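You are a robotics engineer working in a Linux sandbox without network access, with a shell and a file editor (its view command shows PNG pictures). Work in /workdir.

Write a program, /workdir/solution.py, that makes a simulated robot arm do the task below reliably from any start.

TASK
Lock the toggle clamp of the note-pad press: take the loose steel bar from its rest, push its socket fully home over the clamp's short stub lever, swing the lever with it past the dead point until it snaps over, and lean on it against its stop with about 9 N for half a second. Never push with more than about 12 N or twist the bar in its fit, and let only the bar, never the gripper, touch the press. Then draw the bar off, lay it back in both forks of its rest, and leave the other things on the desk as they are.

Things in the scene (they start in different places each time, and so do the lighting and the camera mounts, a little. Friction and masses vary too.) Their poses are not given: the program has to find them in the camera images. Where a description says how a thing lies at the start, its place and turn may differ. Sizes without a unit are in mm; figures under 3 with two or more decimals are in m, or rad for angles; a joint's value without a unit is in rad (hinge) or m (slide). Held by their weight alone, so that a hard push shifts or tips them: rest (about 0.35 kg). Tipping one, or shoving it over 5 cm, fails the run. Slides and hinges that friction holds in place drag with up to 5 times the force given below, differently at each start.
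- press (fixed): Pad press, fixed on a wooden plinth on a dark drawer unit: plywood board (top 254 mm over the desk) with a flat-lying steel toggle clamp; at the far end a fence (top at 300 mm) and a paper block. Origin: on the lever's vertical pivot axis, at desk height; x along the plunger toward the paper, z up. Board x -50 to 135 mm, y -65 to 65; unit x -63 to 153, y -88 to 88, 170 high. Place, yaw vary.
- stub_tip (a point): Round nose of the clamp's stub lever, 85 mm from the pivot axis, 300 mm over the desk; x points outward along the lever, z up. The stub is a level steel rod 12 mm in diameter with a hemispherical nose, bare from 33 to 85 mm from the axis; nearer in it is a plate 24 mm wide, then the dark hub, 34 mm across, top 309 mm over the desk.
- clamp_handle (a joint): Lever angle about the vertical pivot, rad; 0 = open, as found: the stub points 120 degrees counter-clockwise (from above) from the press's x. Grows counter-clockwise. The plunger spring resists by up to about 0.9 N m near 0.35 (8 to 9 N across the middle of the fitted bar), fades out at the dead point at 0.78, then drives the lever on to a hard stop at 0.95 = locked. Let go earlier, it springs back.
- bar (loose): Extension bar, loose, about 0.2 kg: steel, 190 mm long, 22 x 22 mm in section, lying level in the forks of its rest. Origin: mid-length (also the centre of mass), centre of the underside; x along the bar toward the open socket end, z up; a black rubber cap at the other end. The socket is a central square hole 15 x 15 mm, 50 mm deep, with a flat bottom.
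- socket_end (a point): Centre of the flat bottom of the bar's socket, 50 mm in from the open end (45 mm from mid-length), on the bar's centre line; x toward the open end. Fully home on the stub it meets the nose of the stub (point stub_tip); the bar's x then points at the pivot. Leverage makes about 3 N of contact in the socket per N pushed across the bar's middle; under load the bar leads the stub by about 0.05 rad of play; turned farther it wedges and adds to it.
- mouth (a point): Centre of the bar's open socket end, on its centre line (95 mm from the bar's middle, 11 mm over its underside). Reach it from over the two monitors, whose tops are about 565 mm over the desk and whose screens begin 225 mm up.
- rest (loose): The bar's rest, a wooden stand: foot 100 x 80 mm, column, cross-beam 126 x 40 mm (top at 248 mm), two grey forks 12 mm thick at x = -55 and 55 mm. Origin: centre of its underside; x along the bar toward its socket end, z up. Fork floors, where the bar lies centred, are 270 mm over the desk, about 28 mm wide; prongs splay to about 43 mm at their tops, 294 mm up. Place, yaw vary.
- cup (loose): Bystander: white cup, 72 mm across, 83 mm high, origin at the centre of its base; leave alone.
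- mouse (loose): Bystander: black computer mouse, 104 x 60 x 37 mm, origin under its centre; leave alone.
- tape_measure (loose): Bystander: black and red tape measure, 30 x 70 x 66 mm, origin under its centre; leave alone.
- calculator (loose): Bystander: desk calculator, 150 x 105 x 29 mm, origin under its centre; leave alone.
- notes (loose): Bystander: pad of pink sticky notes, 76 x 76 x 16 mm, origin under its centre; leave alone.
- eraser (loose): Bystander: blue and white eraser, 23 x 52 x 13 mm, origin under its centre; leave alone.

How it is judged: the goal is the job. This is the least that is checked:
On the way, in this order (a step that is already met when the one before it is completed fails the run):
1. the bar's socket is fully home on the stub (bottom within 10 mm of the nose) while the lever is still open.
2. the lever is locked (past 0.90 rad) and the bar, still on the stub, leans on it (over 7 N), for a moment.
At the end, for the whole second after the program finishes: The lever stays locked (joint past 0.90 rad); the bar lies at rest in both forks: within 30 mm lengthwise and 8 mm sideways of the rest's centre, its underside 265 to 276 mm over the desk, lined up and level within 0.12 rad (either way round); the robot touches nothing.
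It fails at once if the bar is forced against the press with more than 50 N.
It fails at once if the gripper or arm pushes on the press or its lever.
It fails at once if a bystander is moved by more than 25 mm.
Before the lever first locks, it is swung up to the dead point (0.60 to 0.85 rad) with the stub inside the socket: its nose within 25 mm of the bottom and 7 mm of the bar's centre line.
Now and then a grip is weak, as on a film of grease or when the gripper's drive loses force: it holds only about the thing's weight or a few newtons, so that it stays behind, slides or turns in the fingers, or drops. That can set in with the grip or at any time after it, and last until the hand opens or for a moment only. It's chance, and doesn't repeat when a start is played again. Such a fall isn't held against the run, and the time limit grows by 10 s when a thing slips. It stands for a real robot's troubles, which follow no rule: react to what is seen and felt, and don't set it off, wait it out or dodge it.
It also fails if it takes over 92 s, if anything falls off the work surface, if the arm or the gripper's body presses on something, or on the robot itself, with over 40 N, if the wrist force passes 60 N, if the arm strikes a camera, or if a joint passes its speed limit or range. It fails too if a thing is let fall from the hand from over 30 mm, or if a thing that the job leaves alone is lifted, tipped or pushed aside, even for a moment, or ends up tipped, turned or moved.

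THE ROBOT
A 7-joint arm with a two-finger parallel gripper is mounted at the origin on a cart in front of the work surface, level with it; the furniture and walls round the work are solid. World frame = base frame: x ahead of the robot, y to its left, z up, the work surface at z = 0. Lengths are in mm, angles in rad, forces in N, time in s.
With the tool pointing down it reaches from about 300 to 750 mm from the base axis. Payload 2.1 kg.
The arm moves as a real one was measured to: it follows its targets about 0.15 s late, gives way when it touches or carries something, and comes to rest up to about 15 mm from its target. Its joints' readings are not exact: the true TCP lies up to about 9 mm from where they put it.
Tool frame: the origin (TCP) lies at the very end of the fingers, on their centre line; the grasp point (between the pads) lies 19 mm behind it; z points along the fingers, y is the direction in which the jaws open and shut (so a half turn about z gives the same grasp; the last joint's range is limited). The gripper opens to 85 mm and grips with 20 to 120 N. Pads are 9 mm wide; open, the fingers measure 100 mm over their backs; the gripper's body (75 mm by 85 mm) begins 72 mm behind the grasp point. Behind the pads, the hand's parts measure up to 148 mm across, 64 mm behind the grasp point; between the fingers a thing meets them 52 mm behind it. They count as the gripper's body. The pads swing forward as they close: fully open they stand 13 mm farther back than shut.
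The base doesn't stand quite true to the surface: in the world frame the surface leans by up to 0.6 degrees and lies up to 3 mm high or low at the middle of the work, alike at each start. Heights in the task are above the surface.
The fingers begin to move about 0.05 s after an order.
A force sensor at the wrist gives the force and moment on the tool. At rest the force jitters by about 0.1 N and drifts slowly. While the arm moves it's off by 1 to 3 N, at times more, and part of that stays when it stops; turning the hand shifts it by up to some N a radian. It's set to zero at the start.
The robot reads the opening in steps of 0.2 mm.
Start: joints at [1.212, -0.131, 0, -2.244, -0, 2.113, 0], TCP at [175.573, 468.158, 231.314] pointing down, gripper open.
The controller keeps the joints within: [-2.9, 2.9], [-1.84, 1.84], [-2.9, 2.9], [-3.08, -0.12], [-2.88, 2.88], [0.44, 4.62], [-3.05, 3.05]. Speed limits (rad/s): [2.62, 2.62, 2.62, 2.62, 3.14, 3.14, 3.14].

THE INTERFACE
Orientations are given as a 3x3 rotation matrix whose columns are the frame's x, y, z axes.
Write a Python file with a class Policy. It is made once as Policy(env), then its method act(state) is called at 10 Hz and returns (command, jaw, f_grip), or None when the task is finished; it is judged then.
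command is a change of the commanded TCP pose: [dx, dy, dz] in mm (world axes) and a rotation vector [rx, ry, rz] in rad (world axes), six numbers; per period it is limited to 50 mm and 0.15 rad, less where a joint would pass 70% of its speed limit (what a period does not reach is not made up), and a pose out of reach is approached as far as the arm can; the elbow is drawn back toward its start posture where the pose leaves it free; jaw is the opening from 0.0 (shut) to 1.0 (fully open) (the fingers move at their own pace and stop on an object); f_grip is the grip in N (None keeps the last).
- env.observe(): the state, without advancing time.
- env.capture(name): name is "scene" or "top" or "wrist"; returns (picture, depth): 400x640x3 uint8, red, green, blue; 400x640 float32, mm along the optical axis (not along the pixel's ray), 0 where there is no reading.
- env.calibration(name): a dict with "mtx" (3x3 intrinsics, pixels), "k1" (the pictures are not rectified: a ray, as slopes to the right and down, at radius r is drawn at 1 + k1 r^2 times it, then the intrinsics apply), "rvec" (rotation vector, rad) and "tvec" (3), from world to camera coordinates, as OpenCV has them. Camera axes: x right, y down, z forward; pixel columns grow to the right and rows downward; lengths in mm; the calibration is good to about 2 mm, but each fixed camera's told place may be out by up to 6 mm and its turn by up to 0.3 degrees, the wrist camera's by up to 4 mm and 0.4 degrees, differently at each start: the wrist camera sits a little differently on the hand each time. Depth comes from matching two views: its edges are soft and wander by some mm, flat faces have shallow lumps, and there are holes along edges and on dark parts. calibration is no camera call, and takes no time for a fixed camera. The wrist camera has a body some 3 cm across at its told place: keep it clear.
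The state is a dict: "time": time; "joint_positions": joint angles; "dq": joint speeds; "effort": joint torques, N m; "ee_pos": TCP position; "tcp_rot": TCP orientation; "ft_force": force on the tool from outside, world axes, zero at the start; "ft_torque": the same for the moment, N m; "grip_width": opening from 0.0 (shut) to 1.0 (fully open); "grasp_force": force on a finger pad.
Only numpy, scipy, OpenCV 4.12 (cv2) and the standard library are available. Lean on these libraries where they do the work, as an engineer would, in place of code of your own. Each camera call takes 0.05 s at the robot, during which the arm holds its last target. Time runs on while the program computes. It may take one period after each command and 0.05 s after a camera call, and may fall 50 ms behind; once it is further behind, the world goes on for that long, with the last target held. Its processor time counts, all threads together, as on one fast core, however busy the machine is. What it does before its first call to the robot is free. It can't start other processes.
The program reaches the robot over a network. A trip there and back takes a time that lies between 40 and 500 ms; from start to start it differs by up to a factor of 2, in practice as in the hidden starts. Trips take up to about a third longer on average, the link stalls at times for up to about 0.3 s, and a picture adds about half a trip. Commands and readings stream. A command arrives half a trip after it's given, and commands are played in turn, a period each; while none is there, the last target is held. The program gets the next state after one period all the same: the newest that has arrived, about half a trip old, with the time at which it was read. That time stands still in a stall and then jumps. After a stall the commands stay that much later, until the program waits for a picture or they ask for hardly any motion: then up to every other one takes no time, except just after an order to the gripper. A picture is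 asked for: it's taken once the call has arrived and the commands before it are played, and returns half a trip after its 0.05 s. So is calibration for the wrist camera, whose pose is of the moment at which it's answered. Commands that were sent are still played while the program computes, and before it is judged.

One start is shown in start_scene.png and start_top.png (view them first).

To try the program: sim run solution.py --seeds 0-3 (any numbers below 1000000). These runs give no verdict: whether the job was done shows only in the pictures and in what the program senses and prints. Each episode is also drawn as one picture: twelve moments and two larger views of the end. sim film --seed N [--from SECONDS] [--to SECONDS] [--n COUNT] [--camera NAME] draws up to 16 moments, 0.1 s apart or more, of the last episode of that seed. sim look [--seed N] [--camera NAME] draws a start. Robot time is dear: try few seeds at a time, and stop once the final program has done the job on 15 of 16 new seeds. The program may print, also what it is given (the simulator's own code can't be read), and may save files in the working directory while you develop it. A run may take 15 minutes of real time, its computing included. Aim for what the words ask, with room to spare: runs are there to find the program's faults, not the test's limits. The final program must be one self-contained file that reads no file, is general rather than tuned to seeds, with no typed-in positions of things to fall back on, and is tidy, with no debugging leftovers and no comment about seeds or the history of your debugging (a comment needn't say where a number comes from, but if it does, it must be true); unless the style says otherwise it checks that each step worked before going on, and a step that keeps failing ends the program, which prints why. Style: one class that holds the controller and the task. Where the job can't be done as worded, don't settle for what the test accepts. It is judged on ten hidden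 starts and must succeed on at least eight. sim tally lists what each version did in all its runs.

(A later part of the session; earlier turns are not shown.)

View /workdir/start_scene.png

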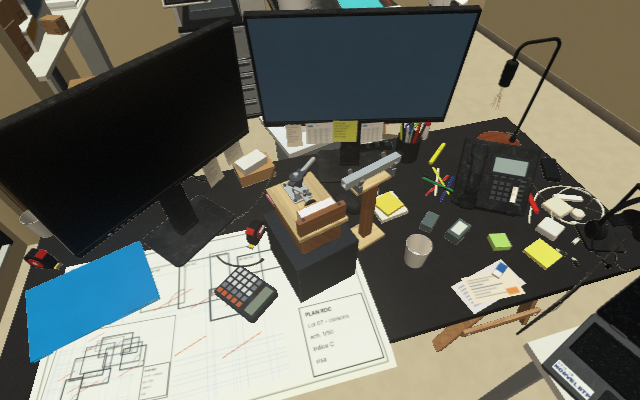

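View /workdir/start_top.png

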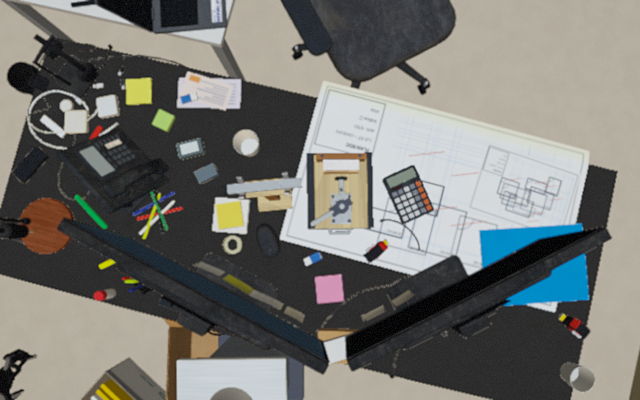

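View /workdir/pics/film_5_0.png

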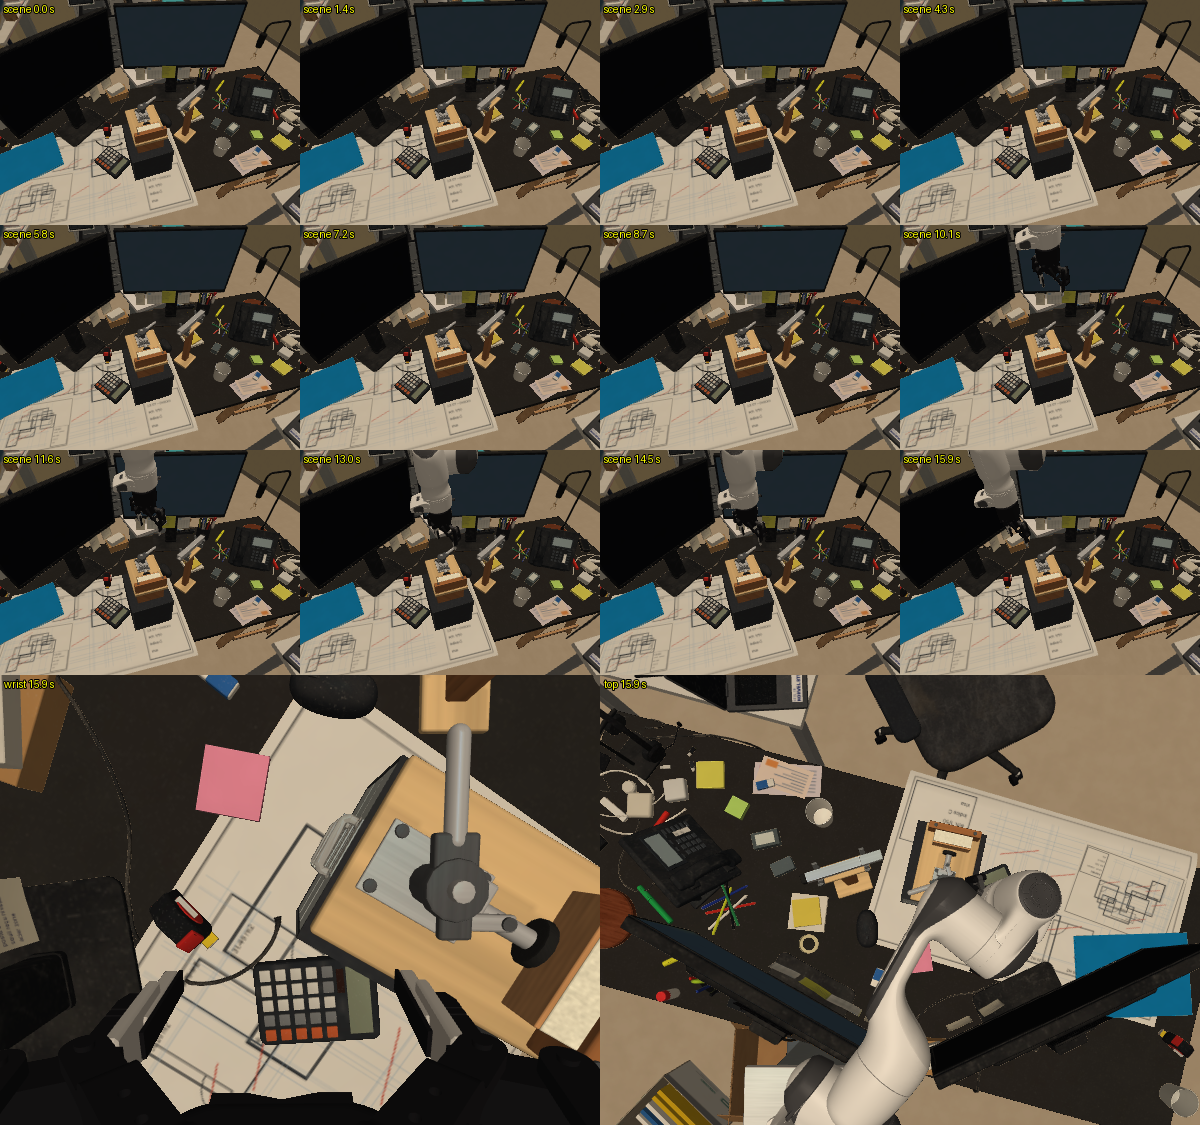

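```bash
cd /workdir/dev; python3 - <<'E'
s=open('ex1.py').read()
s=s.replace("            print(len(Q),c,a,b,ang)\n","            if np.linalg.norm(tall[:,:2]-c,axis=1).min()<60: continue\n")
s=s.replace("        n,lab=","        tall=P[(dep>0)&(P[...,2]>450)]\n        n,lab=")
s=s.replace("        if r is None: pickle.dump((s.log,s.shots),open('/workdir/data/e%d.pkl'%len(os.listdir('/workdir/data')),'wb'))","        if r is None: s.dump()")
s=s.replace("    def cmd(","    def dump(s): pickle.dump((s.log,s.shots),open('/workdir/data/e1.pkl','wb'))\n    def cmd(")
i=s.index("        yield from s.move(np.array([200,350")
s=s[:i]+'''        yield from s.move(np.array([200,350,600.]),down(.6))
        yield from s.move(np.array([370,50,620.]),down(-.4))
        yield from s.wait(3);s.shot('over','wrist')
        yield from s.move(np.array([420,-200,600.]),down(-1))
        yield from s.wait(3);s.shot('over2','wrist')
        a=pyaw+np.radians(120);u=np.array([np.cos(a),np.sin(a),0]);R=down(a-np.pi,.17)
        yield from s.move(piv+u*130+[0,0,100],R)
        yield from s.wait(8);s.shot('stub130','wrist')
        yield from s.move(piv+u*60+[0,0,50],R)
        yield from s.wait(8);s.shot('stub60','wrist','top')
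        yield from s.move(piv+u*20+[0,0,40],R)
        yield from s.wait(8);s.shot('stub20','wrist')
        yield from s.move(piv+u*130+[0,0,40],R)
        yield from s.wait(8);s.shot('stub130b','wrist')
        for ax in range(3):
            for sg in (1,-1):
                for i in range(12):
                    d=np.zeros(3);d[ax]=sg*.7;yield s.cmd(s.p+d,s.R)
                yield from s.wait(5)
        u=np.array([np.cos(byaw),np.sin(byaw),0]);R=down(byaw,.17)
        yield from s.move(bar+u*40+[0,0,85],R)
        yield from s.wait(8);s.shot('bar85','wrist')
        yield from s.move(bar+[0,0,50],R)
        yield from s.wait(8);s.shot('bar50','wrist','top')
        s.dump()
        for i in range(70):
            yield s.cmd(s.p-[0,0,1],s.R)
            if i%4==0: print(s.st['ee_pos'].round(1),(s.st['ee_pos']-s.p).round(1),s.st['effort'].round(1),s.st['ft_force'].round(1))
            if i==58: yield from s.wait(5);s.shot('bar-9','wrist','top')
            if (s.st['ee_pos']-s.p)[2]>7: break
        yield from s.move(bar+[0,0,50],R)
'''
open('ex1.py','w').write(s)
E
cd ..; sim run dev/ex1.py --seeds 0
```

```text
seed 0: stopped at 12.96 s: the arm or the gripper's body pressed on something with over 40 N (arm forearm on monitor_right_c0) (12.96 s)
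  peaks (forces smoothed over 0.04 s; joint_speed as a share of its limit): {'wrist_N': 3.87, 'joint_speed': 0.25}
  printed:
    start 0.0 [0. 0. 0.] [0. 0. 0.] [ 1.21 -0.13  0.   -2.24 -0.    2.11  0.  ] [0. 0. 0.]
    [ 631.81805557 -353.82506927  300.        ] -0.20412171017464967 [ 663.61590901 -130.52861502  281.        ] -1.2656547535541542
    over 5.3 [ 3.8 -1.9 -2.2] [ 0.    -0.019  0.027] [ 0.52 -0.32 -0.26 -1.37 -0.1   1.09  0.59] [ 5.7 -8.3 -0.3]
    over2 7.6 [-2.5 -2.3 -2.9] [-0.012  0.005 -0.009] [-0.05 -0.05 -0.37 -1.17 -0.04  1.12  0.58] [  3.5 -11.8  -0.5]
    stub130 10.4 [-3.3 -0.1 -2.1] [-0.004  0.003  0.023] [-0.34  0.42 -0.13 -1.08  0.17  1.37  0.79] [  2.1 -12.7  -1.2]
    stub60 12.2 [ 2.   0.2 -1.3] [-0.005 -0.009 -0.01 ] [-0.48  0.62 -0.04 -0.87  0.14  1.38  0.76] [  1.9 -12.7  -1.4]
seed 0 drawn, picture: /workdir/pics/film_6_0.png
1 run
```

```bash
cd /workdir/dev; cat > k4.py <<'E'
from kin import *
np.set_printoptions(precision=2,suppress=True,linewidth=150)
piv=np.array([631.8,-353.8,300]);a=-.204+np.radians(120);u=np.array([np.cos(a),np.sin(a),0]);R=down(a-np.pi,-.17)
q=np.array([-0.48,0.62,-0.04,-0.87,0.14,1.38,0.76]);print(fk(q)[0],clear2(q))
for t in np.linspace(0,1,6):
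    p=piv+u*(60-40*t)+[0,0,50-10*t];q=ik(p,R,q,0);print(p,q,clear2(q))
E
python3 k4.py; cd ..; sim film --seed 0 --from 12.2 --to 12.96 --n 4 --camera top
```

```text
[ 615.16 -296.09  351.61] [ 10. 140. 247.]
[ 612.95 -296.84  350.  ] [-0.48  0.64 -0.04 -0.84  0.14  1.35  0.76] [  5. 140. 248.]
[ 615.46 -304.43  348.  ] [-0.49  0.69 -0.04 -0.76  0.14  1.32  0.75] [ -5. 140. 253.]
[ 617.98 -312.03  346.  ] [-0.5   0.75 -0.04 -0.66  0.14  1.28  0.75] [-19. 139. 259.]
[ 620.49 -319.62  344.  ] [  6.54   6.95 -33.24  11.11  20.04  -4.93  -6.01] [ 81. 113.  79.]
[ 623.   -327.22  342.  ] [  9.    11.55 -13.36   0.12  16.25   0.97   0.43] [-55. 157. 205.]
[ 625.52 -334.81  340.  ] [  2.62   5.29  -9.62 -12.81  12.86   1.11   0.73] [-55. 128. 263.]
picture: /workdir/pics/part_0_0.png
```

```bash
cd /workdir/dev; cat > k4.py <<'E'
from kin import *
np.set_printoptions(precision=2,suppress=True,linewidth=150)
piv=np.array([631.8,-353.8,300]);a=-.204+np.radians(120);u=np.array([np.cos(a),np.sin(a),0])
qs=np.array([-0.34,0.42,-0.13,-1.08,0.17,1.37,0.79])
for r,h in((130,100),(100,60),(80,50),(80,30),(60,50),(60,30),(130,-8),(195,-8)):
    print(r,h,[(t,clear2(q:=ik(piv+u*r+[0,0,h],down(a-np.pi,-t),qs,0))[0].item(),q[3].round(2).item()) for t in(-.3,-.2,-.1,0,.1,.2)])
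for bar,y in(([663.6,-130.5,281],-1.27),([700,-70,281],-1.5)):
  for roll in(-.2,-.1,0,.1,.2):
    print(roll,down(y,0,roll)[:,2],[(t,clear2(q:=ik(np.array(bar)-[0,0,6],down(y,-t,roll),qs,0))[0].item()) for t in(-.1,0,.05,.1,.15,.2)],q)
  for h in (30,60,90,120):
    print(h,[(t,clear2(q:=ik(np.array(bar)+[0,0,h],down(y,-t),qs,0))[0].item(),q[3].round(2).item()) for t in(-.2,-.1,0,.1,.2)])
E
python3 k4.py
```

```text
130 100 [(-0.3, 44.0, -1.64), (-0.2, 62.0, -1.54), (-0.1, 75.0, -1.43), (0, 76.0, -1.31), (0.1, 68.0, -1.17), (0.2, 54.0, -1.0)]
100 60 [(-0.3, 18.0, -1.68), (-0.2, 36.0, -1.58), (-0.1, 49.0, -1.47), (0, 51.0, -1.34), (0.1, 45.0, -1.19), (0.2, 31.0, -1.02)]
80 50 [(-0.3, 14.0, -1.65), (-0.2, 31.0, -1.55), (-0.1, 42.0, -1.43), (0, 42.0, -1.29), (0.1, 34.0, -1.13), (0.2, 16.0, -0.93)]
80 30 [(-0.3, 1.0, -1.7), (-0.2, 18.0, -1.6), (-0.1, 31.0, -1.48), (0, 33.0, -1.36), (0.1, 27.0, -1.21), (0.2, 15.0, -1.03)]
60 50 [(-0.3, 17.0, -1.6), (-0.2, 32.0, -1.48), (-0.1, 40.0, -1.35), (0, 36.0, -1.2), (0.1, 23.0, -1.01), (0.2, -9.0, -0.72)]
60 30 [(-0.3, 4.0, -1.65), (-0.2, 20.0, -1.54), (-0.1, 30.0, -1.41), (0, 29.0, -1.27), (0.1, 19.0, -1.1), (0.2, -2.0, -0.87)]
130 -8 [(-0.3, -34.0, -1.89), (-0.2, -15.0, -1.81), (-0.1, 4.0, -1.72), (0, 16.0, -1.62), (0.1, 19.0, -1.52), (0.2, 18.0, -1.4)]
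195 -8 [(-0.3, -48.0, -2.0), (-0.2, -31.0, -1.94), (-0.1, -12.0, -1.87), (0, 7.0, -1.79), (0.1, 17.0, -1.71), (0.2, 21.0, -1.62)]
-0.2 [-0.19 -0.06 -0.98] [(-0.1, -18.0), (0, -18.0), (0.05, -21.0), (0.1, -29.0), (0.15, -40.0), (0.2, -52.0)] [-0.2   0.87 -0.08 -0.63  0.14  1.22  1.06]
-0.1 [-0.1  -0.03 -1.  ] [(-0.1, -11.0), (0, -4.0), (0.05, -4.0), (0.1, -7.0), (0.15, -11.0), (0.2, -16.0)] [-0.2   0.64 -0.08 -1.03  0.16  1.48  1.01]
0 [ 0.  0. -1.] [(-0.1, -11.0), (0, 0.0), (0.05, 2.0), (0.1, 1.0), (0.15, -0.0), (0.2, -2.0)] [-0.21  0.51 -0.07 -1.25  0.2   1.65  0.96]
0.1 [ 0.1   0.03 -1.  ] [(-0.1, -15.0), (0, -2.0), (0.05, 1.0), (0.1, 2.0), (0.15, 3.0), (0.2, 2.0)] [-0.23  0.41 -0.07 -1.42  0.25  1.79  0.9 ]
0.2 [ 0.19  0.06 -0.98] [(-0.1, -23.0), (0, -9.0), (0.05, -5.0), (0.1, -2.0), (0.15, -0.0), (0.2, 1.0)] [-0.25  0.33 -0.06 -1.57  0.32  1.93  0.84]
30 [(-0.2, -3.0, -1.53), (-0.1, 11.0, -1.45), (0, 19.0, -1.36), (0.1, 17.0, -1.26), (0.2, 10.0, -1.14)]
60 [(-0.2, 16.0, -1.45), (-0.1, 30.0, -1.36), (0, 34.0, -1.27), (0.1, 29.0, -1.15), (0.2, 19.0, -1.02)]
90 [(-0.2, 36.0, -1.36), (-0.1, 47.0, -1.27), (0, 46.0, -1.15), (0.1, 37.0, -1.02), (0.2, 19.0, -0.86)]
120 [(-0.2, 56.0, -1.26), (-0.1, 62.0, -1.15), (0, 53.0, -1.01), (0.1, 37.0, -0.84), (0.2, -55.0, 22.96)]
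-0.2 [-0.2  -0.01 -0.98] [(-0.1, -56.0), (0, -50.0), (0.05, -52.0), (0.1, -53.0), (0.15, -45.0), (0.2, -55.0)] [  2.53  -1.52 -35.56 -18.39  31.71   3.75  -1.81]
-0.1 [-0.1  -0.01 -1.  ] [(-0.1, -23.0), (0, -20.0), (0.05, -21.0), (0.1, -24.0), (0.15, -27.0), (0.2, -30.0)] [-0.13  0.71 -0.08 -0.91  0.22  1.48  1.32]
0 [ 0.  0. -1.] [(-0.1, -17.0), (0, -8.0), (0.05, -7.0), (0.1, -8.0), (0.15, -9.0), (0.2, -10.0)] [-0.13  0.55 -0.07 -1.2   0.23  1.69  1.27]
0.1 [ 0.1   0.01 -1.  ] [(-0.1, -21.0), (0, -9.0), (0.05, -6.0), (0.1, -5.0), (0.15, -4.0), (0.2, -4.0)] [-0.13  0.44 -0.06 -1.4   0.26  1.87  1.23]
0.2 [ 0.2   0.01 -0.98] [(-0.1, -32.0), (0, -17.0), (0.05, -12.0), (0.1, -10.0), (0.15, -8.0), (0.2, -7.0)] [-0.14  0.34 -0.05 -1.57  0.29  2.04  1.17]
30 [(-0.2, -7.0, -1.26), (-0.1, 3.0, -1.22), (0, 9.0, -1.18), (0.1, 7.0, -1.13), (0.2, 2.0, -1.08)]
60 [(-0.2, 10.0, -1.16), (-0.1, 19.0, -1.11), (0, 20.0, -1.07), (0.1, 16.0, -1.01), (0.2, 9.0, -0.96)]
90 [(-0.2, 25.0, -1.03), (-0.1, 30.0, -0.98), (0, 26.0, -0.92), (0.1, 18.0, -0.85), (0.2, 6.0, -0.76)]
120 [(-0.2, 34.0, -0.86), (-0.1, 30.0, -0.77), (0, 17.0, -0.65), (0.1, -28.0, 17.79), (0.2, 12.0, 9.27)]
```

```bash
cd /workdir/dev; python3 - <<'E'
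s=open('ex1.py').read()
s=s.replace("        print(tag,round","        s.dump()\n        print(tag,round")
i=s.index("        a=pyaw+np")
s=s[:i]+'''        a=pyaw+np.radians(120);u=np.array([np.cos(a),np.sin(a),0]);R=down(a-np.pi,.08)
        yield from s.move(piv+u*130+[0,0,100],R)
        yield from s.wait(8);s.shot('stub130','wrist')
        yield from s.move(piv+u*80+[0,0,40],R)
        yield from s.wait(8);s.shot('stub80','wrist','top')
        yield from s.move(piv+u*80+[0,0,40],down(a-np.pi,-.1))
        yield from s.wait(8);s.shot('stub80t','wrist')
        yield from s.move(piv+u*130+[0,0,40],R)
        yield from s.wait(8);s.shot('stub130b','wrist')
        for ax in range(3):
            for sg in (1,-1):
                for i in range(12):
                    d=np.zeros(3);d[ax]=sg*.7;yield s.cmd(s.p+d,s.R)
                yield from s.wait(5)
        u=np.array([np.cos(byaw),np.sin(byaw),0]);R=down(byaw,.08)
        yield from s.move(bar+u*30+[0,0,85],R)
        yield from s.wait(8);s.shot('bar85','wrist')
        yield from s.move(bar+[0,0,30],R)
        yield from s.wait(8);s.shot('bar30','wrist','top')
        E=[]
        for i in range(66):
            yield s.cmd(s.p-[0,0,.8],s.R)
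            E.append(s.st['effort'][1])
            if i%3==0: print(s.st['ee_pos'].round(1),(s.st['ee_pos']-s.p).round(1),s.st['effort'].round(1),s.st['ft_force'].round(1))
            if i==40: s.dump()
            if i>16 and abs(E[-1]-np.mean(E[-8:-3]))>2.0: print('contact',s.st['ee_pos'],s.st['joint_positions'],E[-8:]);break
        yield s.cmd(s.p+[0,0,4],s.R)
        yield from s.wait(5);s.shot('barlow','wrist','top')
        yield from s.move(bar+[0,0,50],R)
'''
open('ex1.py','w').write(s)
E
cd ..; sim run dev/ex1.py --seeds 1
```

```text
seed 1: ran (38.48 s, 0.12 s of it while the program computed)
  peaks (forces smoothed over 0.04 s; joint_speed as a share of its limit): {'wrist_N': 1.4, 'joint_speed': 0.23}
  printed:
    start 0.0 [0. 0. 0.] [0. 0. 0.] [ 1.21 -0.13  0.   -2.24  0.    2.11 -0.  ] [0. 0. 0.]
    [ 617.33954893 -356.43570887  300.        ] -0.07040705500286094 [ 646.36430416 -123.061482    281.        ] -1.3573461579150972
    over 5.4 [ 3.8 -1.8 -2. ] [-0.    -0.019  0.026] [ 0.51 -0.32 -0.26 -1.37 -0.1   1.09  0.59] [-6.5  1.  -0.1]
    over2 7.7 [-2.4 -2.2 -2.7] [-0.012  0.004 -0.009] [-0.05 -0.05 -0.37 -1.16 -0.04  1.12  0.58] [-7.1  3.5  0. ]
    stub130 10.3 [-5.5 -1.  -2.5] [-0.007  0.016  0.024] [-0.3   0.24 -0.15 -1.34  0.07  1.5   0.65] [-7.   3.9  0.3]
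    stub80 12.0 [-3.6  0.9 -1.9] [-0.003  0.011 -0.01 ] [-0.4   0.36 -0.09 -1.32  0.07  1.6   0.63] [-7.   3.9  0.1]
    stub80t 13.5 [ 0.5  1.4 -1.3] [0.016 0.017 0.019] [-0.38  0.22 -0.06 -1.54 -0.04  1.82  0.67] [-7.3  4.8  0.2]
    stub130b 15.0 [ 2.9 -6.2 -4. ] [-0.028 -0.008  0.011] [-0.39  0.21 -0.03 -1.54  0.04  1.71  0.67] [-7.2  4.5  0.1]
    bar85 27.1 [ 1.2 -2.8 -1.9] [-0.018 -0.015  0.023] [-0.29  0.42  0.05 -1.17  0.04  1.57  1.08] [-7.1  5.   0.1]
    bar30 28.7 [-0.6 -3.  -1.5] [-0.012  0.022  0.028] [-0.26  0.38  0.05 -1.36  0.04  1.69  1.12] [-6.9  5.1  0.1]
    [ 645.8 -126.1  309.5] [-0.6 -3.  -0.7] [ -0.4 -46.4   0.3  23.6   1.8   3.1   0.5] [-6.8  5.1  0.2]
    [ 645.8 -126.1  308.2] [-0.6 -3.1  0.4] [ -0.3 -46.1   0.3  23.5   1.9   3.1   0.5] [-7.   5.4  0.5]
    [ 645.8 -126.3  305.5] [-0.6 -3.2  0.1] [ -0.1 -46.2   0.3  23.5   1.9   3.1   0.4] [-6.6  5.3  0.4]
    [ 645.8 -126.4  303.1] [-0.6 -3.4  0.1] [  0.  -46.3   0.3  23.5   2.    3.1   0.5] [-7.   5.3  0.3]
    [ 645.8 -126.6  300.7] [-0.6 -3.5  0.1] [  0.1 -46.3   0.3  23.6   2.    3.1   0.4] [-6.9  5.4  0.3]
    [ 645.8 -126.6  298.2] [-0.6 -3.6  0. ] [  0.2 -46.3   0.3  23.6   2.    3.1   0.4] [-6.5  5.5  0.2]
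    [ 645.8 -126.7  295.8] [-0.6 -3.6  0. ] [  0.3 -46.3   0.3  23.6   2.    3.1   0.4] [-6.8  5.3  0.5]
    [ 645.8 -126.7  293.4] [-0.6 -3.6 -0. ] [  0.4 -46.3   0.3  23.6   2.    3.1   0.4] [-7.   5.3  0.4]
    [ 645.8 -126.6  291. ] [-0.6 -3.6 -0. ] [  0.5 -46.3   0.3  23.6   2.    3.1   0.4] [-6.9  5.1  0.5]
    [ 645.7 -126.6  288.6] [-0.6 -3.6 -0. ] [  0.5 -46.3   0.3  23.6   2.    3.1   0.4] [-7.1  5.2  0.3]
    [ 645.7 -126.6  286.2] [-0.7 -3.6 -0. ] [  0.6 -46.3   0.3  23.6   2.    3.1   0.3] [-7.1  5.4  0.3]
    [ 645.6 -126.6  283.8] [-0.7 -3.5 -0. ] [  0.6 -46.3   0.3  23.6   2.    3.1   0.3] [-7.   5.5  0.5]
    [ 645.5 -126.7  281.4] [-0.8 -3.6  0. ] [  0.7 -46.2   0.3  23.6   2.    3.1   0.3] [-7.1  5.2  0.5]
    [ 645.5 -126.6  279.1] [-0.9 -3.5  0.1] [  0.7 -46.2   0.3  23.6   2.    3.1   0.3] [-7.1  5.2  0.8]
    [ 645.4 -126.6  276.7] [-1.  -3.5  0.1] [  0.8 -46.1   0.3  23.6   2.    3.1   0.3] [-7.1  5.1  0.6]
    [ 645.3 -126.6  274.4] [-1.  -3.5  0.2] [  0.7 -46.1   0.3  23.6   1.9   3.1   0.3] [-7.2  5.2  0.5]
    [ 645.2 -126.5  272. ] [-1.1 -3.5  0.2] [  0.8 -46.    0.3  23.6   2.    3.1   0.3] [-7.1  5.2  0.5]
    [ 645.1 -126.5  269.6] [-1.2 -3.4  0.2] [  0.7 -46.    0.3  23.6   2.    3.1   0.3] [-6.9  5.2  0.3]
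    [ 645.  -126.5  267.3] [-1.4 -3.4  0.3] [  0.7 -45.9   0.3  23.6   1.9   3.1   0.3] [-7.   5.1  0.6]
    [ 644.9 -126.4  265. ] [-1.5 -3.3  0.4] [  0.7 -45.8   0.3  23.6   2.    3.1   0.3] [-7.   5.   0.4]
    [ 644.8 -126.4  262.7] [-1.6 -3.3  0.5] [  0.7 -45.7   0.3  23.6   1.9   3.1   0.3] [-6.9  5.2  0.5]
    [ 644.6 -126.3  260.3] [-1.8 -3.3  0.5] [  0.7 -45.6   0.3  23.6   2.    3.1   0.2] [-7.   5.3  0.5]
    barlow 36.2 [-1.8 -3.3 -2.8] [-0.011  0.02   0.019] [-0.25  0.38  0.05 -1.49  0.04  1.82  1.12] [-7.1  5.2  0.7]
seed 1 drawn, picture: /workdir/pics/film_7_1.png
1 run
```

```bash
cd /workdir/dev; cp ../data/e1.pkl ../data/e1_s1.pkl; cat > v2.py <<'E'
from u import *
from kin import *
np.set_printoptions(precision=2,suppress=True,linewidth=170)
log,sh=pickle.load(open('../data/e1_s1.pkl','rb'))
print(min(clear2(l[0]['joint_positions'])[0] for l in log[-60:]))
print([k for k in sh])
rows=[]
for t in ('stub130','stub80','stub80t','bar85','bar30'):
    im,dep,cal,st=sh[t,'wrist'];P=cloud(dep,cal);h=hmap(P[...,2],240,320);h[dep==0]=0
    rows.append(np.hstack([im[...,::-1],h]))
cv2.imwrite('../pics/a.png',np.vstack(rows))
for st,p,R in log[150:255:2]:
    print(round(st['time'],2),p-log[150][1],st['ee_pos']-log[150][1],Rot.from_matrix(st['tcp_rot']@R.T).as_rotvec()*100,st['ft_force'],st['ft_torque'])
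E
python3 v2.py
```

View /workdir/pics/a.png

```text
-4.0
[('start', 'top'), ('over', 'wrist'), ('over2', 'wrist'), ('stub130', 'wrist'), ('stub80', 'wrist'), ('stub80', 'top'), ('stub80t', 'wrist'), ('stub130b', 'wrist'), ('bar85', 'wrist'), ('bar30', 'wrist'), ('bar30', 'top'), ('barlow', 'wrist'), ('barlow', 'top')]
16.25 [0. 0. 0.] [-1.83 -4.2  -2.06] [-2.75 -1.32  1.63] [-7.66  4.2   0.16] [-0.03 -0.08 -0.11]
16.45 [0.7 0.  0. ] [-0.16 -4.3  -2.31] [-2.76 -1.41  1.72] [-7.29  4.15  0.1 ] [-0.04 -0.1  -0.12]
16.65 [0.7 0.  0. ] [ 0.81 -4.37 -2.47] [-2.73 -1.39  1.78] [-7.4   4.31  0.33] [-0.03 -0.09 -0.12]
16.85 [0.7 0.  0. ] [ 0.8  -4.42 -2.3 ] [-2.69 -1.38  1.77] [-7.6   4.28  0.34] [-0.03 -0.08 -0.11]
17.05 [-0.7  0.   0. ] [ 0.74 -4.43 -2.3 ] [-2.66 -1.37  1.77] [-7.51  4.24  0.36] [-0.04 -0.08 -0.12]
17.25 [-2.1  0.   0. ] [ 0.23 -4.75 -2.39] [-2.61 -1.27  1.69] [-7.47  4.45  0.23] [-0.04 -0.09 -0.1 ]
17.45 [-3.5  0.   0. ] [-0.34 -5.15 -2.44] [-2.55 -1.17  1.6 ] [-7.34  4.43  0.37] [-0.04 -0.09 -0.12]
17.65 [-4.9  0.   0. ] [-0.9  -5.47 -2.56] [-2.48 -1.06  1.52] [-7.4   4.24  0.13] [-0.03 -0.09 -0.11]
17.85 [-6.3  0.   0. ] [-1.46 -5.79 -2.67] [-2.41 -0.95  1.44] [-7.08  4.65  0.34] [-0.03 -0.09 -0.1 ]
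18.05 [-7.7  0.   0. ] [-2.02 -6.16 -2.78] [-2.36 -0.83  1.35] [-7.33  4.56  0.23] [-0.04 -0.09 -0.11]
18.25 [-7.7  0.   0. ] [-2.5  -6.44 -2.84] [-2.3  -0.74  1.28] [-7.14  4.06  0.39] [-0.04 -0.09 -0.11]
18.45 [-7.7  0.   0. ] [-2.52 -6.49 -2.82] [-2.29 -0.75  1.27] [-7.44  4.17  0.41] [-0.05 -0.09 -0.12]
18.65 [-7.7  0.7  0. ] [-2.49 -6.37 -2.86] [-2.27 -0.74  1.29] [-7.3   4.14  0.34] [-0.05 -0.1  -0.11]
18.85 [-7.7  2.1  0. ] [-2.33 -5.8  -2.85] [-2.24 -0.74  1.39] [-7.05  4.11  0.45] [-0.05 -0.09 -0.11]
19.05 [-7.7  3.5  0. ] [-1.88 -4.44 -2.9 ] [-2.17 -0.72  1.62] [-7.14  3.95  0.09] [-0.04 -0.12 -0.11]
19.25 [-7.7  4.9  0. ] [-1.57 -3.35 -2.88] [-2.11 -0.7   1.8 ] [-7.02  3.79  0.46] [-0.05 -0.1  -0.11]
19.45 [-7.7  6.3  0. ] [-1.33 -2.15 -2.62] [-2.06 -0.69  2.  ] [-7.02  3.66  0.18] [-0.04 -0.11 -0.11]
19.65 [-7.7  7.7  0. ] [-1.11 -0.96 -2.36] [-2.01 -0.69  2.19] [-7.36  3.97  0.23] [-0.04 -0.1  -0.1 ]
19.85 [-7.7  8.4  0. ] [-0.82  0.24 -2.09] [-1.96 -0.69  2.38] [-7.33  3.74  0.02] [-0.05 -0.11 -0.11]
20.05 [-7.7  8.4  0. ] [-0.72  0.88 -1.99] [-1.94 -0.67  2.42] [-7.37  3.88  0.07] [-0.04 -0.1  -0.1 ]
20.25 [-7.7  8.4  0. ] [-0.75  0.86 -2.02] [-1.93 -0.67  2.42] [-7.29  3.79  0.05] [-0.04 -0.1  -0.11]
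20.45 [-7.7  7.   0. ] [-0.77  0.82 -2.  ] [-1.93 -0.67  2.41] [-7.27  3.93 -0.07] [-0.04 -0.1  -0.11]
20.65 [-7.7  5.6  0. ] [-0.85  0.58 -1.98] [-1.93 -0.68  2.36] [-7.24  3.73  0.07] [-0.05 -0.1  -0.12]
20.85 [-7.7  4.2  0. ] [-1.39 -0.67 -2.  ] [-1.93 -0.67  2.14] [-7.43  3.72  0.09] [-0.06 -0.09 -0.11]
21.05 [-7.7  2.8  0. ] [-1.85 -1.76 -2.  ] [-1.93 -0.67  1.96] [-7.23  3.97  0.15] [-0.05 -0.1  -0.1 ]
21.25 [-7.7  1.4  0. ] [-2.33 -2.79 -2.08] [-1.93 -0.65  1.77] [-7.03  3.97 -0.07] [-0.04 -0.1  -0.11]
21.45 [-7.7  0.   0. ] [-2.78 -3.9  -2.01] [-1.94 -0.67  1.57] [-7.21  4.17  0.37] [-0.04 -0.09 -0.11]
21.65 [-7.7  0.   0. ] [-3.21 -4.88 -2.04] [-1.93 -0.66  1.4 ] [-7.16  4.25  0.32] [-0.07 -0.1  -0.1 ]
21.85 [-7.7  0.   0. ] [-3.27 -5.03 -1.99] [-1.94 -0.66  1.38] [-7.19  4.26  0.4 ] [-0.05 -0.09 -0.1 ]
22.05 [-7.7  0.   0.7] [-3.23 -5.   -1.98] [-1.93 -0.67  1.38] [-7.16  4.16  0.26] [-0.04 -0.1  -0.11]
22.25 [-7.7  0.   2.1] [-3.27 -5.04 -2.03] [-1.93 -0.66  1.37] [-7.17  4.22  0.29] [-0.04 -0.1  -0.11]
22.45 [-7.7  0.   3.5] [-3.27 -5.02 -1.93] [-1.94 -0.68  1.38] [-7.21  4.1   0.17] [-0.04 -0.1  -0.1 ]
22.65 [-7.7  0.   4.9] [-3.27 -5.07 -0.79] [-2.02 -0.84  1.37] [-7.48  4.23  0.44] [-0.03 -0.09 -0.11]
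22.85 [-7.7  0.   6.3] [-3.36 -4.92  0.51] [-2.09 -1.    1.39] [-6.99  4.32  0.24] [-0.04 -0.09 -0.1 ]
23.05 [-7.7  0.   7.7] [-3.48 -4.94  1.86] [-2.11 -1.05  1.38] [-7.38  4.71  0.3 ] [-0.04 -0.1  -0.11]
23.25 [-7.7  0.   8.4] [-3.52 -4.86  3.28] [-2.11 -1.06  1.4 ] [-7.11  4.27  0.32] [-0.04 -0.09 -0.09]
23.45 [-7.7  0.   8.4] [-3.55 -4.84  4.09] [-2.11 -1.06  1.41] [-7.1   4.37  0.36] [-0.04 -0.1  -0.1 ]
23.65 [-7.7  0.   8.4] [-3.58 -4.8   4.12] [-2.1  -1.05  1.41] [-7.22  4.31  0.28] [-0.04 -0.09 -0.11]
23.85 [-7.7  0.   7. ] [-3.62 -4.85  4.05] [-2.1  -1.04  1.4 ] [-7.04  4.24  0.35] [-0.04 -0.09 -0.11]
24.05 [-7.7  0.   5.6] [-3.64 -4.87  4.06] [-2.11 -1.04  1.4 ] [-7.14  4.31  0.22] [-0.04 -0.1  -0.11]
24.25 [-7.7  0.   4.2] [-3.59 -4.8   4.08] [-2.1  -1.04  1.4 ] [-7.08  4.35  0.27] [-0.04 -0.1  -0.1 ]
24.45 [-7.7  0.   2.8] [-3.63 -4.84  4.03] [-2.1  -1.03  1.4 ] [-7.1   4.29  0.37] [-0.05 -0.11 -0.1 ]
24.65 [-7.7  0.   1.4] [-4.18 -4.57  3.01] [-2.01 -0.84  1.41] [-6.97  4.54  0.09] [-0.04 -0.1  -0.1 ]
24.85 [-7.7  0.   0. ] [-4.99 -4.24  1.57] [-1.88 -0.55  1.4 ] [-7.03  4.07  0.48] [-0.04 -0.11 -0.1 ]
25.05 [-7.7  0.   0. ] [-5.66 -3.98  0.39] [-1.77 -0.32  1.4 ] [-7.1   4.16  0.17] [-0.04 -0.1  -0.11]
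25.25 [-7.7  0.   0. ] [-5.72 -3.92  0.28] [-1.76 -0.3   1.4 ] [-6.85  4.31  0.32] [-0.05 -0.1  -0.11]
25.45 [-5.12  2.44  0.73] [-5.71 -3.89  0.26] [-1.76 -0.3   2.08] [-6.87  4.27  0.36] [-0.05 -0.11 -0.1 ]
25.65 [12.24 18.83  5.62] [-4.76 -1.6   0.21] [-1.7  -0.24  6.39] [-7.61  3.42  0.  ] [-0.13 -0.07 -0.09]
25.85 [38.45 43.59 13.  ] [ 9.52 17.16  4.42] [-1.86 -1.11  9.67] [-7.27  4.03  0.29] [-0.07 -0.03 -0.11]
26.05 [64.66 68.35 20.38] [38.02 44.63 12.31] [-2.46 -2.54 10.31] [-6.35  4.65  0.55] [-0.03 -0.07 -0.1 ]
26.25 [82.01 84.74 25.27] [63.86 68.78 18.69] [-2.32 -2.62  8.14] [-6.16  4.7  -0.19] [-0.02 -0.1  -0.12]
26.45 [84.6  87.18 26.  ] [81.26 83.38 22.61] [-2.04 -2.22  4.04] [-6.93  5.86  0.01] [ 0.01 -0.13 -0.13]
26.65 [84.6  87.18 26.  ] [85.89 84.42 22.94] [-1.82 -1.67  2.55] [-6.93  4.98  0.46] [-0.07 -0.08 -0.11]
```

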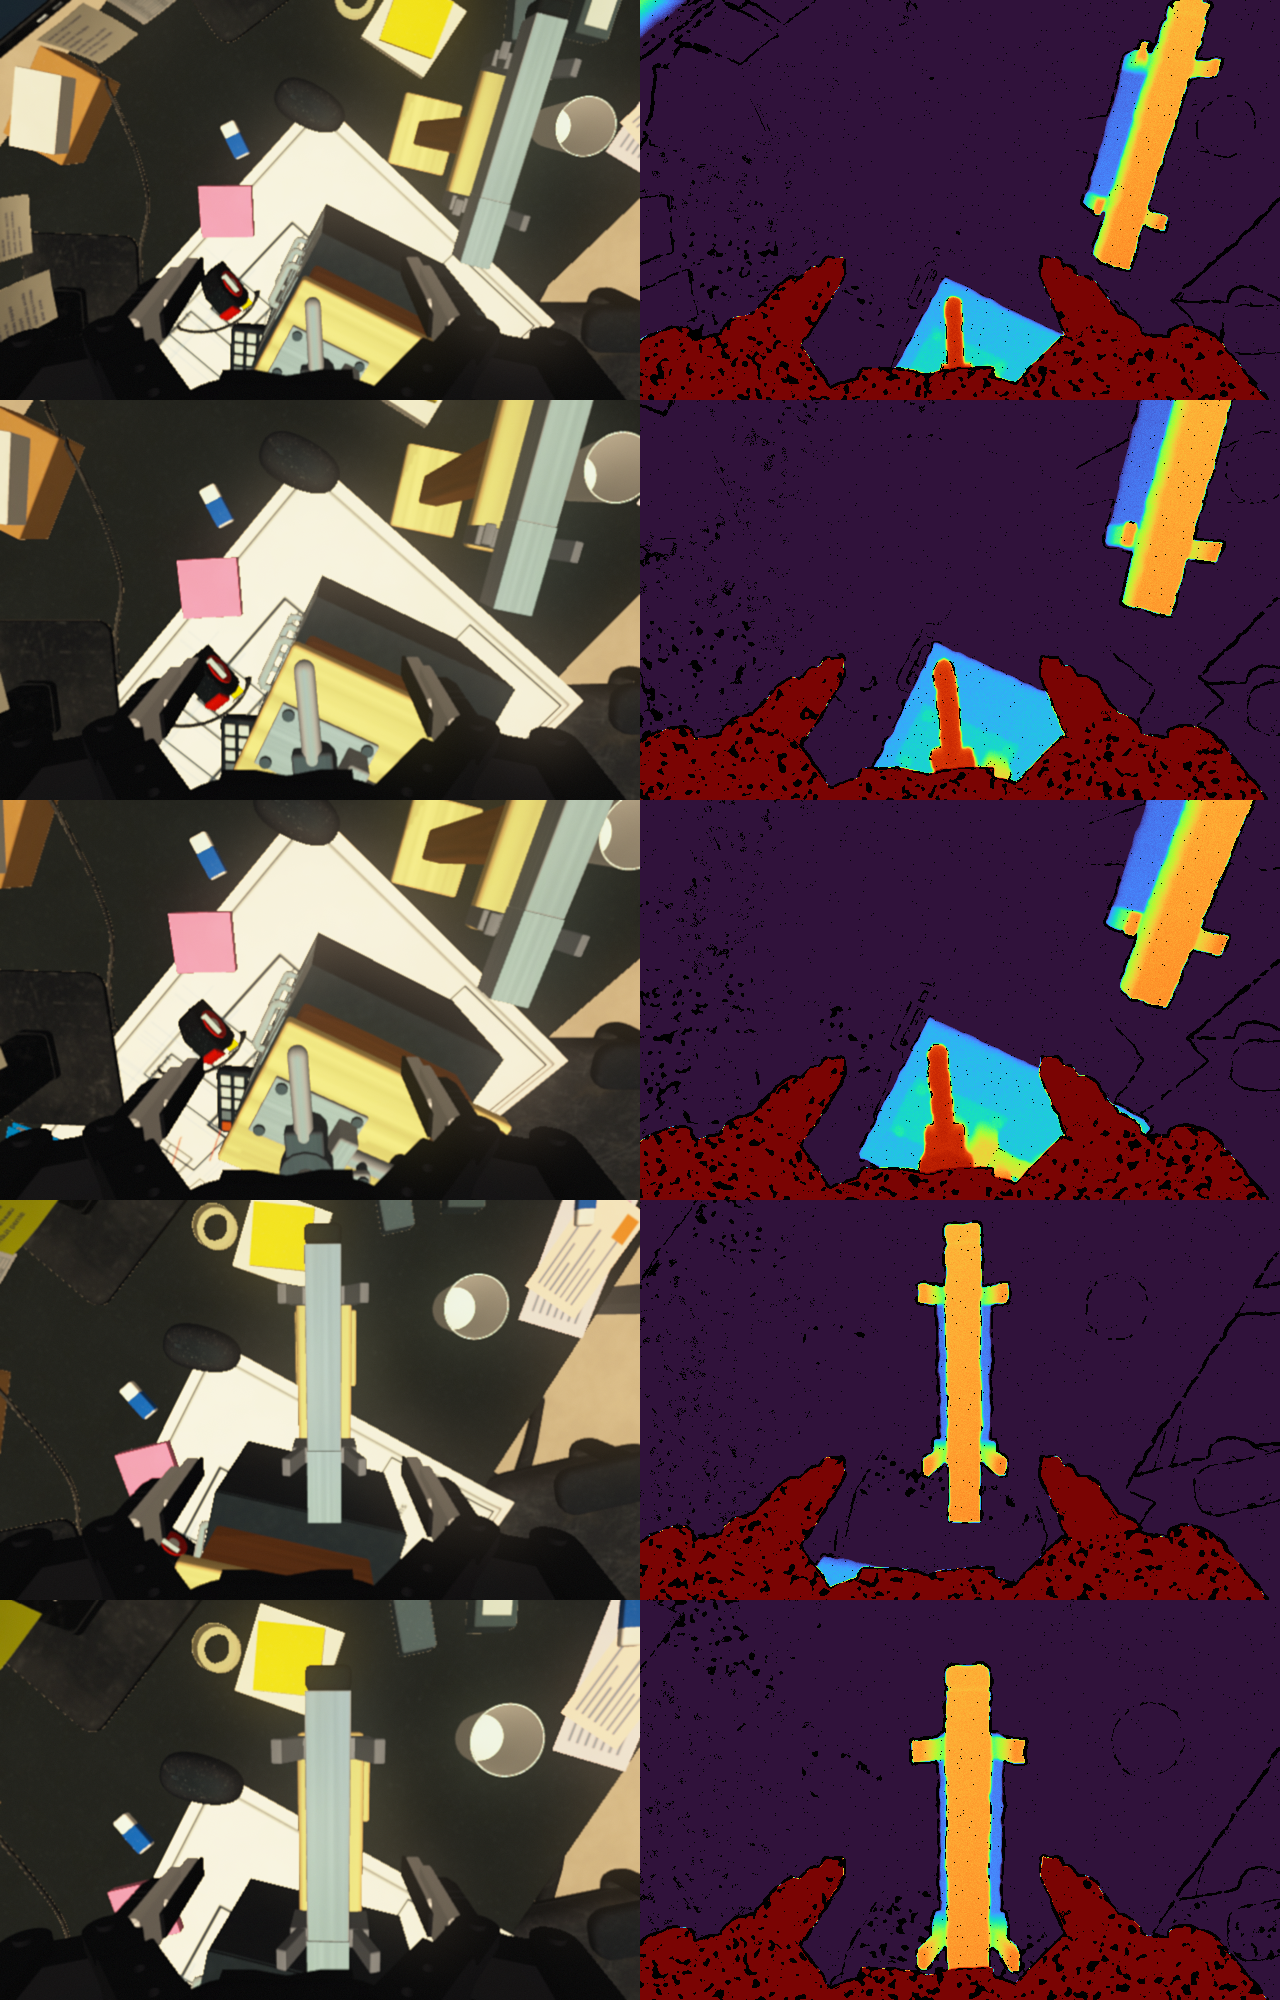

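```bash
cd /workdir/dev; cat > id.py <<'E'
from u import *
from kin import *
from scipy.optimize import least_squares
np.set_printoptions(precision=3,suppress=True,linewidth=170)
log,sh=pickle.load(open('../data/e1_s1.pkl','rb'))
def jac(q):
    pp,RR,F=fk(q);return np.array([np.r_[np.cross(T[:3,2],pp-T[:3,3])/1000,T[:3,2]] for T in F]).T
t=np.array([l[0]['time'] for l in log]);q=np.array([l[0]['joint_positions'] for l in log]);tau=np.array([l[0]['effort'] for l in log])
print(np.unique(np.diff(t).round(2),return_counts=True))
print('fk err',max(np.linalg.norm(fk(l[0]['joint_positions'])[0]-l[0]['ee_pos']) for l in log))
J=np.array([jac(x) for x in q])
E=np.array([np.r_[(p-st['ee_pos'])/1000,Rot.from_matrix(R@st['tcp_rot'].T).as_rotvec()] for st,p,R in log])
dq=np.gradient(q,axis=0)*10
# friction state: last direction of motion
s=np.zeros_like(q);cur=np.zeros(7)
for i in range(len(q)):
    cur=np.where(abs(dq[i])>.002,np.sign(dq[i]),cur);s[i]=cur
sel=(np.arange(len(q))>5)&(abs(np.gradient(dq,axis=0)).max(1)<.02)
W=np.array([1000,1000,1000,100,100,100])
def res(x,mode):
    o=[]
    for i in np.where(sel)[0]:
        if mode==0: e=J[i]@(x[:7]*s[i]+x[7]*dq[i]+x[8:15])
        else:
            K=np.diag([40,30,50,25,35,25,10.])+J[i].T@np.diag([mode]*3+[15]*3)@J[i]
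            e=J[i]@(np.linalg.solve(K,x[:7]*s[i]+x[8:15])+x[7]*dq[i])
        o.append((e-E[i])*W)
    return np.ravel(o)
for mode in (0,400,750,1500):
    r=least_squares(res,np.zeros(15),args=(mode,),loss='soft_l1');print(mode,r.x,r.cost,r.fun.reshape(-1,6).std(0),(E[sel]*W).std(0))
# stiffness: effort against error in the small-move test
idx=np.arange(150,250)
X=np.c_[E[idx],np.ones(len(idx))];Y=np.array([np.linalg.pinv(J[i].T)@(tau[i]-tau[150]) for i in idx])
print(np.linalg.lstsq(X,Y,rcond=None)[0][:6].T)
for i in range(140,250,3):print(tau[i],E[i]*W,s[i])
E
python3 id.py
```

```text
(array([0.1 , 0.25, 0.26, 0.32, 0.37]), array([342,   3,   3,   1,   3]))
fk err 0.15600000000038464
0 [ 0.001  0.    -0.     0.004  0.009  0.014  0.014  0.185 -0.018 -0.008  0.019 -0.008  0.002 -0.002  0.003] 460.24703859764435 [1.926 1.129 1.636 0.504 0.793 0.509] [3.503 4.359 3.176 0.87  1.543 1.563]
400 [ 0.095  0.266  0.377  0.006  0.76   1.106  0.395  0.174  0.168 -0.681  0.723 -0.152  0.402 -0.206  0.034] 434.590792438598 [1.814 1.012 1.851 0.391 0.496 0.576] [3.503 4.359 3.176 0.87  1.543 1.563]
750 [ 0.141  0.353  0.734 -0.033  0.751  1.563  0.381  0.177  0.777 -1.114  1.311 -0.095  0.709 -0.383  0.053] 410.6535264868732 [1.822 1.076 1.761 0.355 0.361 0.564] [3.503 4.359 3.176 0.87  1.543 1.563]
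1500 [ 0.18   0.382  1.059 -0.429  0.734  2.222  0.373  0.184  2.435 -2.071  2.517  0.037  1.463 -0.83   0.06 ] 421.994619668734 [1.883 1.157 1.713 0.35  0.526 0.552] [3.503 4.359 3.176 0.87  1.543 1.563]
[[1343.802 -536.046  352.336  650.288 -180.98   260.497]
 [-580.348  420.738 -139.833 -134.355 -117.486 -120.885]
 [ 272.897 -128.209  821.538  274.819   51.489  102.707]
 [ 164.802 -107.044   64.88    98.48    23.223   35.993]
 [ 394.402 -155.856  175.923  199.365   -7.999   85.964]
 [  33.598    7.731    7.913   -4.643   12.92    19.52 ]]
[ -0.901 -40.737   0.827  25.323   1.777   1.276   0.19 ] [-2.232  6.133  3.92   2.748  0.815 -1.152] [-1. -1.  1.  1.  1. -1.  1.]
[ -0.93  -40.127   0.821  25.522   1.784   1.345   0.21 ] [-0.51   5.475  3.79   2.71   0.859 -1.27 ] [-1. -1.  1.  1.  1. -1.  1.]
[ -0.921 -39.225   0.864  25.462   1.751   1.324   0.245] [ 0.7    4.806  2.915  2.72   1.061 -1.424] [-1. -1.  1.  1.  1. -1.  1.]
[ -0.918 -38.559   0.873  25.425   1.699   1.324   0.295] [ 1.814  4.235  2.154  2.74   1.251 -1.57 ] [-1.  1.  1.  1.  1. -1.  1.]
[ -0.935 -39.003   0.903  25.498   1.682   1.267   0.324] [ 0.86   4.296  2.313  2.763  1.407 -1.72 ] [-1.  1.  1.  1.  1. -1.  1.]
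[ -0.904 -39.148   0.926  25.483   1.692   1.269   0.323] [-0.097  4.46   2.405  2.703  1.378 -1.764] [-1.  1.  1.  1.  1. -1.  1.]
[ -0.994 -39.241   0.876  25.385   1.686   1.276   0.321] [-1.439  4.431  2.296  2.663  1.374 -1.768] [-1.  1.  1.  1.  1. -1.  1.]
[ -0.877 -39.8     0.978  25.093   1.658   1.275   0.288] [-2.748  4.977  2.408  2.572  1.229 -1.642] [-1.  1.  1.  1.  1. -1.  1.]
[ -0.906 -40.351   0.958  24.8     1.634   1.28    0.268] [-4.003  5.475  2.565  2.481  1.057 -1.516] [-1.  1.  1.  1.  1. -1.  1.]
[ -0.901 -40.896   0.97   24.506   1.618   1.245   0.235] [-5.245  6.009  2.737  2.382  0.887 -1.384] [-1.  1.  1.  1.  1. -1.  1.]
[ -0.843 -41.287   1.019  24.317   1.618   1.243   0.201] [-5.199  6.44   2.842  2.301  0.739 -1.276] [-1.  1.  1.  1.  1. -1.  1.]
[ -0.939 -41.291   0.959  24.319   1.594   1.259   0.219] [-5.227  6.355  2.802  2.278  0.75  -1.294] [-1.  1.  1.  1.  1. -1.  1.]
[ -0.786 -41.443   1.025  24.245   1.619   1.255   0.273] [-5.375  7.896  2.845  2.242  0.736 -1.389] [-1.  1.  1.  1.  1. -1.  1.]
[ -0.728 -41.673   1.019  24.119   1.62    1.253   0.341] [-5.948  8.127  2.921  2.143  0.703 -1.707] [-1.  1.  1.  1.  1. -1.  1.]
[ -0.585 -41.636   1.012  23.842   1.631   1.264   0.429] [-6.374  8.449  2.622  2.061  0.693 -2.002] [-1. -1.  1.  1.  1. -1.  1.]
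[ -0.418 -41.621   1.025  23.577   1.645   1.223   0.497] [-6.719  8.777  2.227  1.987  0.685 -2.286] [-1. -1.  1.  1.  1. -1.  1.]
[ -0.455 -41.555   0.968  23.459   1.646   1.258   0.482] [-6.979  7.518  1.989  1.936  0.675 -2.421] [-1. -1.  1.  1.  1. -1.  1.]
[ -0.456 -41.565   0.965  23.481   1.647   1.253   0.496] [-6.945  6.863  2.049  1.932  0.666 -2.416] [-1. -1.  1.  1.  1. -1.  1.]
[ -1.061 -41.363   0.381  23.642   1.535   1.275   0.431] [-6.847  5.023  1.976  1.934  0.682 -2.364] [-1. -1.  1.  1.  1. -1.  1.]
[ -0.871 -41.144   0.445  23.796   1.534   1.335   0.373] [-6.066  4.743  1.984  1.933  0.675 -2.045] [-1. -1.  1.  1.  1. -1.  1.]
[ -0.921 -40.905   0.352  23.957   1.515   1.353   0.292] [-5.374  4.193  2.077  1.929  0.652 -1.772] [-1. -1.  1.  1.  1. -1.  1.]
[ -0.914 -40.707   0.28   24.115   1.491   1.402   0.215] [-4.711  4.446  2.002  1.934  0.668 -1.475] [-1. -1.  1.  1.  1. -1.  1.]
[ -0.805 -40.697   0.414  24.124   1.521   1.402   0.216] [-4.433  5.027  1.992  1.937  0.662 -1.377] [-1. -1.  1.  1.  1. -1.  1.]
[ -0.822 -40.949   0.443  24.38    1.52    1.4     0.218] [-4.456  4.994  3.403  1.932  0.665 -1.38 ] [-1. -1.  1.  1.  1. -1.  1.]
[ -0.841 -41.765   0.459  25.211   1.514   1.366   0.219] [-4.429  5.016  5.426  1.937  0.675 -1.377] [-1. -1.  1.  1.  1. -1.  1.]
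[ -0.858 -41.425   0.479  25.363   1.495   1.264   0.233] [-4.401  5.014  5.711  2.063  0.939 -1.371] [-1. -1.  1.  1.  1. -1.  1.]
[ -0.889 -41.382   0.476  25.456   1.52    1.254   0.252] [-4.223  4.936  5.843  2.109  1.052 -1.376] [-1. -1.  1.  1.  1. -1.  1.]
[ -0.909 -41.171   0.486  25.313   1.511   1.25    0.236] [-4.157  4.9    4.497  2.116  1.062 -1.394] [-1. -1.  1.  1.  1. -1.  1.]
[ -0.891 -41.156   0.513  25.355   1.497   1.253   0.248] [-4.117  4.803  4.278  2.101  1.051 -1.405] [-1. -1.  1.  1.  1. -1.  1.]
[ -0.887 -40.576   0.496  24.802   1.494   1.25    0.242] [-4.099  4.802  2.228  2.102  1.039 -1.408] [-1. -1.  1.  1.  1. -1.  1.]
[ -0.911 -39.629   0.526  23.898   1.495   1.277   0.241] [-4.111  4.799  0.125  2.101  1.04  -1.405] [-1. -1.  1.  1.  1. -1.  1.]
[ -0.906 -38.986   0.537  23.399   1.491   1.364   0.234] [-3.856  4.716 -1.548  2.062  0.953 -1.407] [-1. -1.  1. -1.  1. -1.  1.]
[ -0.921 -39.057   0.534  23.472   1.488   1.611   0.233] [-2.711  4.238 -1.565  1.88   0.553 -1.403] [-1. -1.  1. -1.  1. -1.  1.]
[ -0.917 -39.115   0.536  23.533   1.493   1.702   0.215] [-2.007  3.9   -0.235  1.763  0.299 -1.404] [-1. -1.  1. -1.  1. -1.  1.]
[ -0.901 -39.121   0.565  23.515   1.498   1.705   0.223] [ 0.597  6.333  0.465  1.76   0.296 -2.082] [-1. -1.  1. -1.  1. -1.  1.]
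[  2.641 -38.704   2.58   26.119   1.95    2.003   0.601] [25.325 24.947  7.972  1.614  0.41  -8.333] [ 1.  1.  1.  1.  1. -1.  1.]
[ -0.146 -39.598   0.659  25.284   1.698   1.286   0.521] [ 26.644  23.719   8.072   2.455   2.539 -10.308] [ 1.  1.  1.  1.  1. -1.  1.]
```

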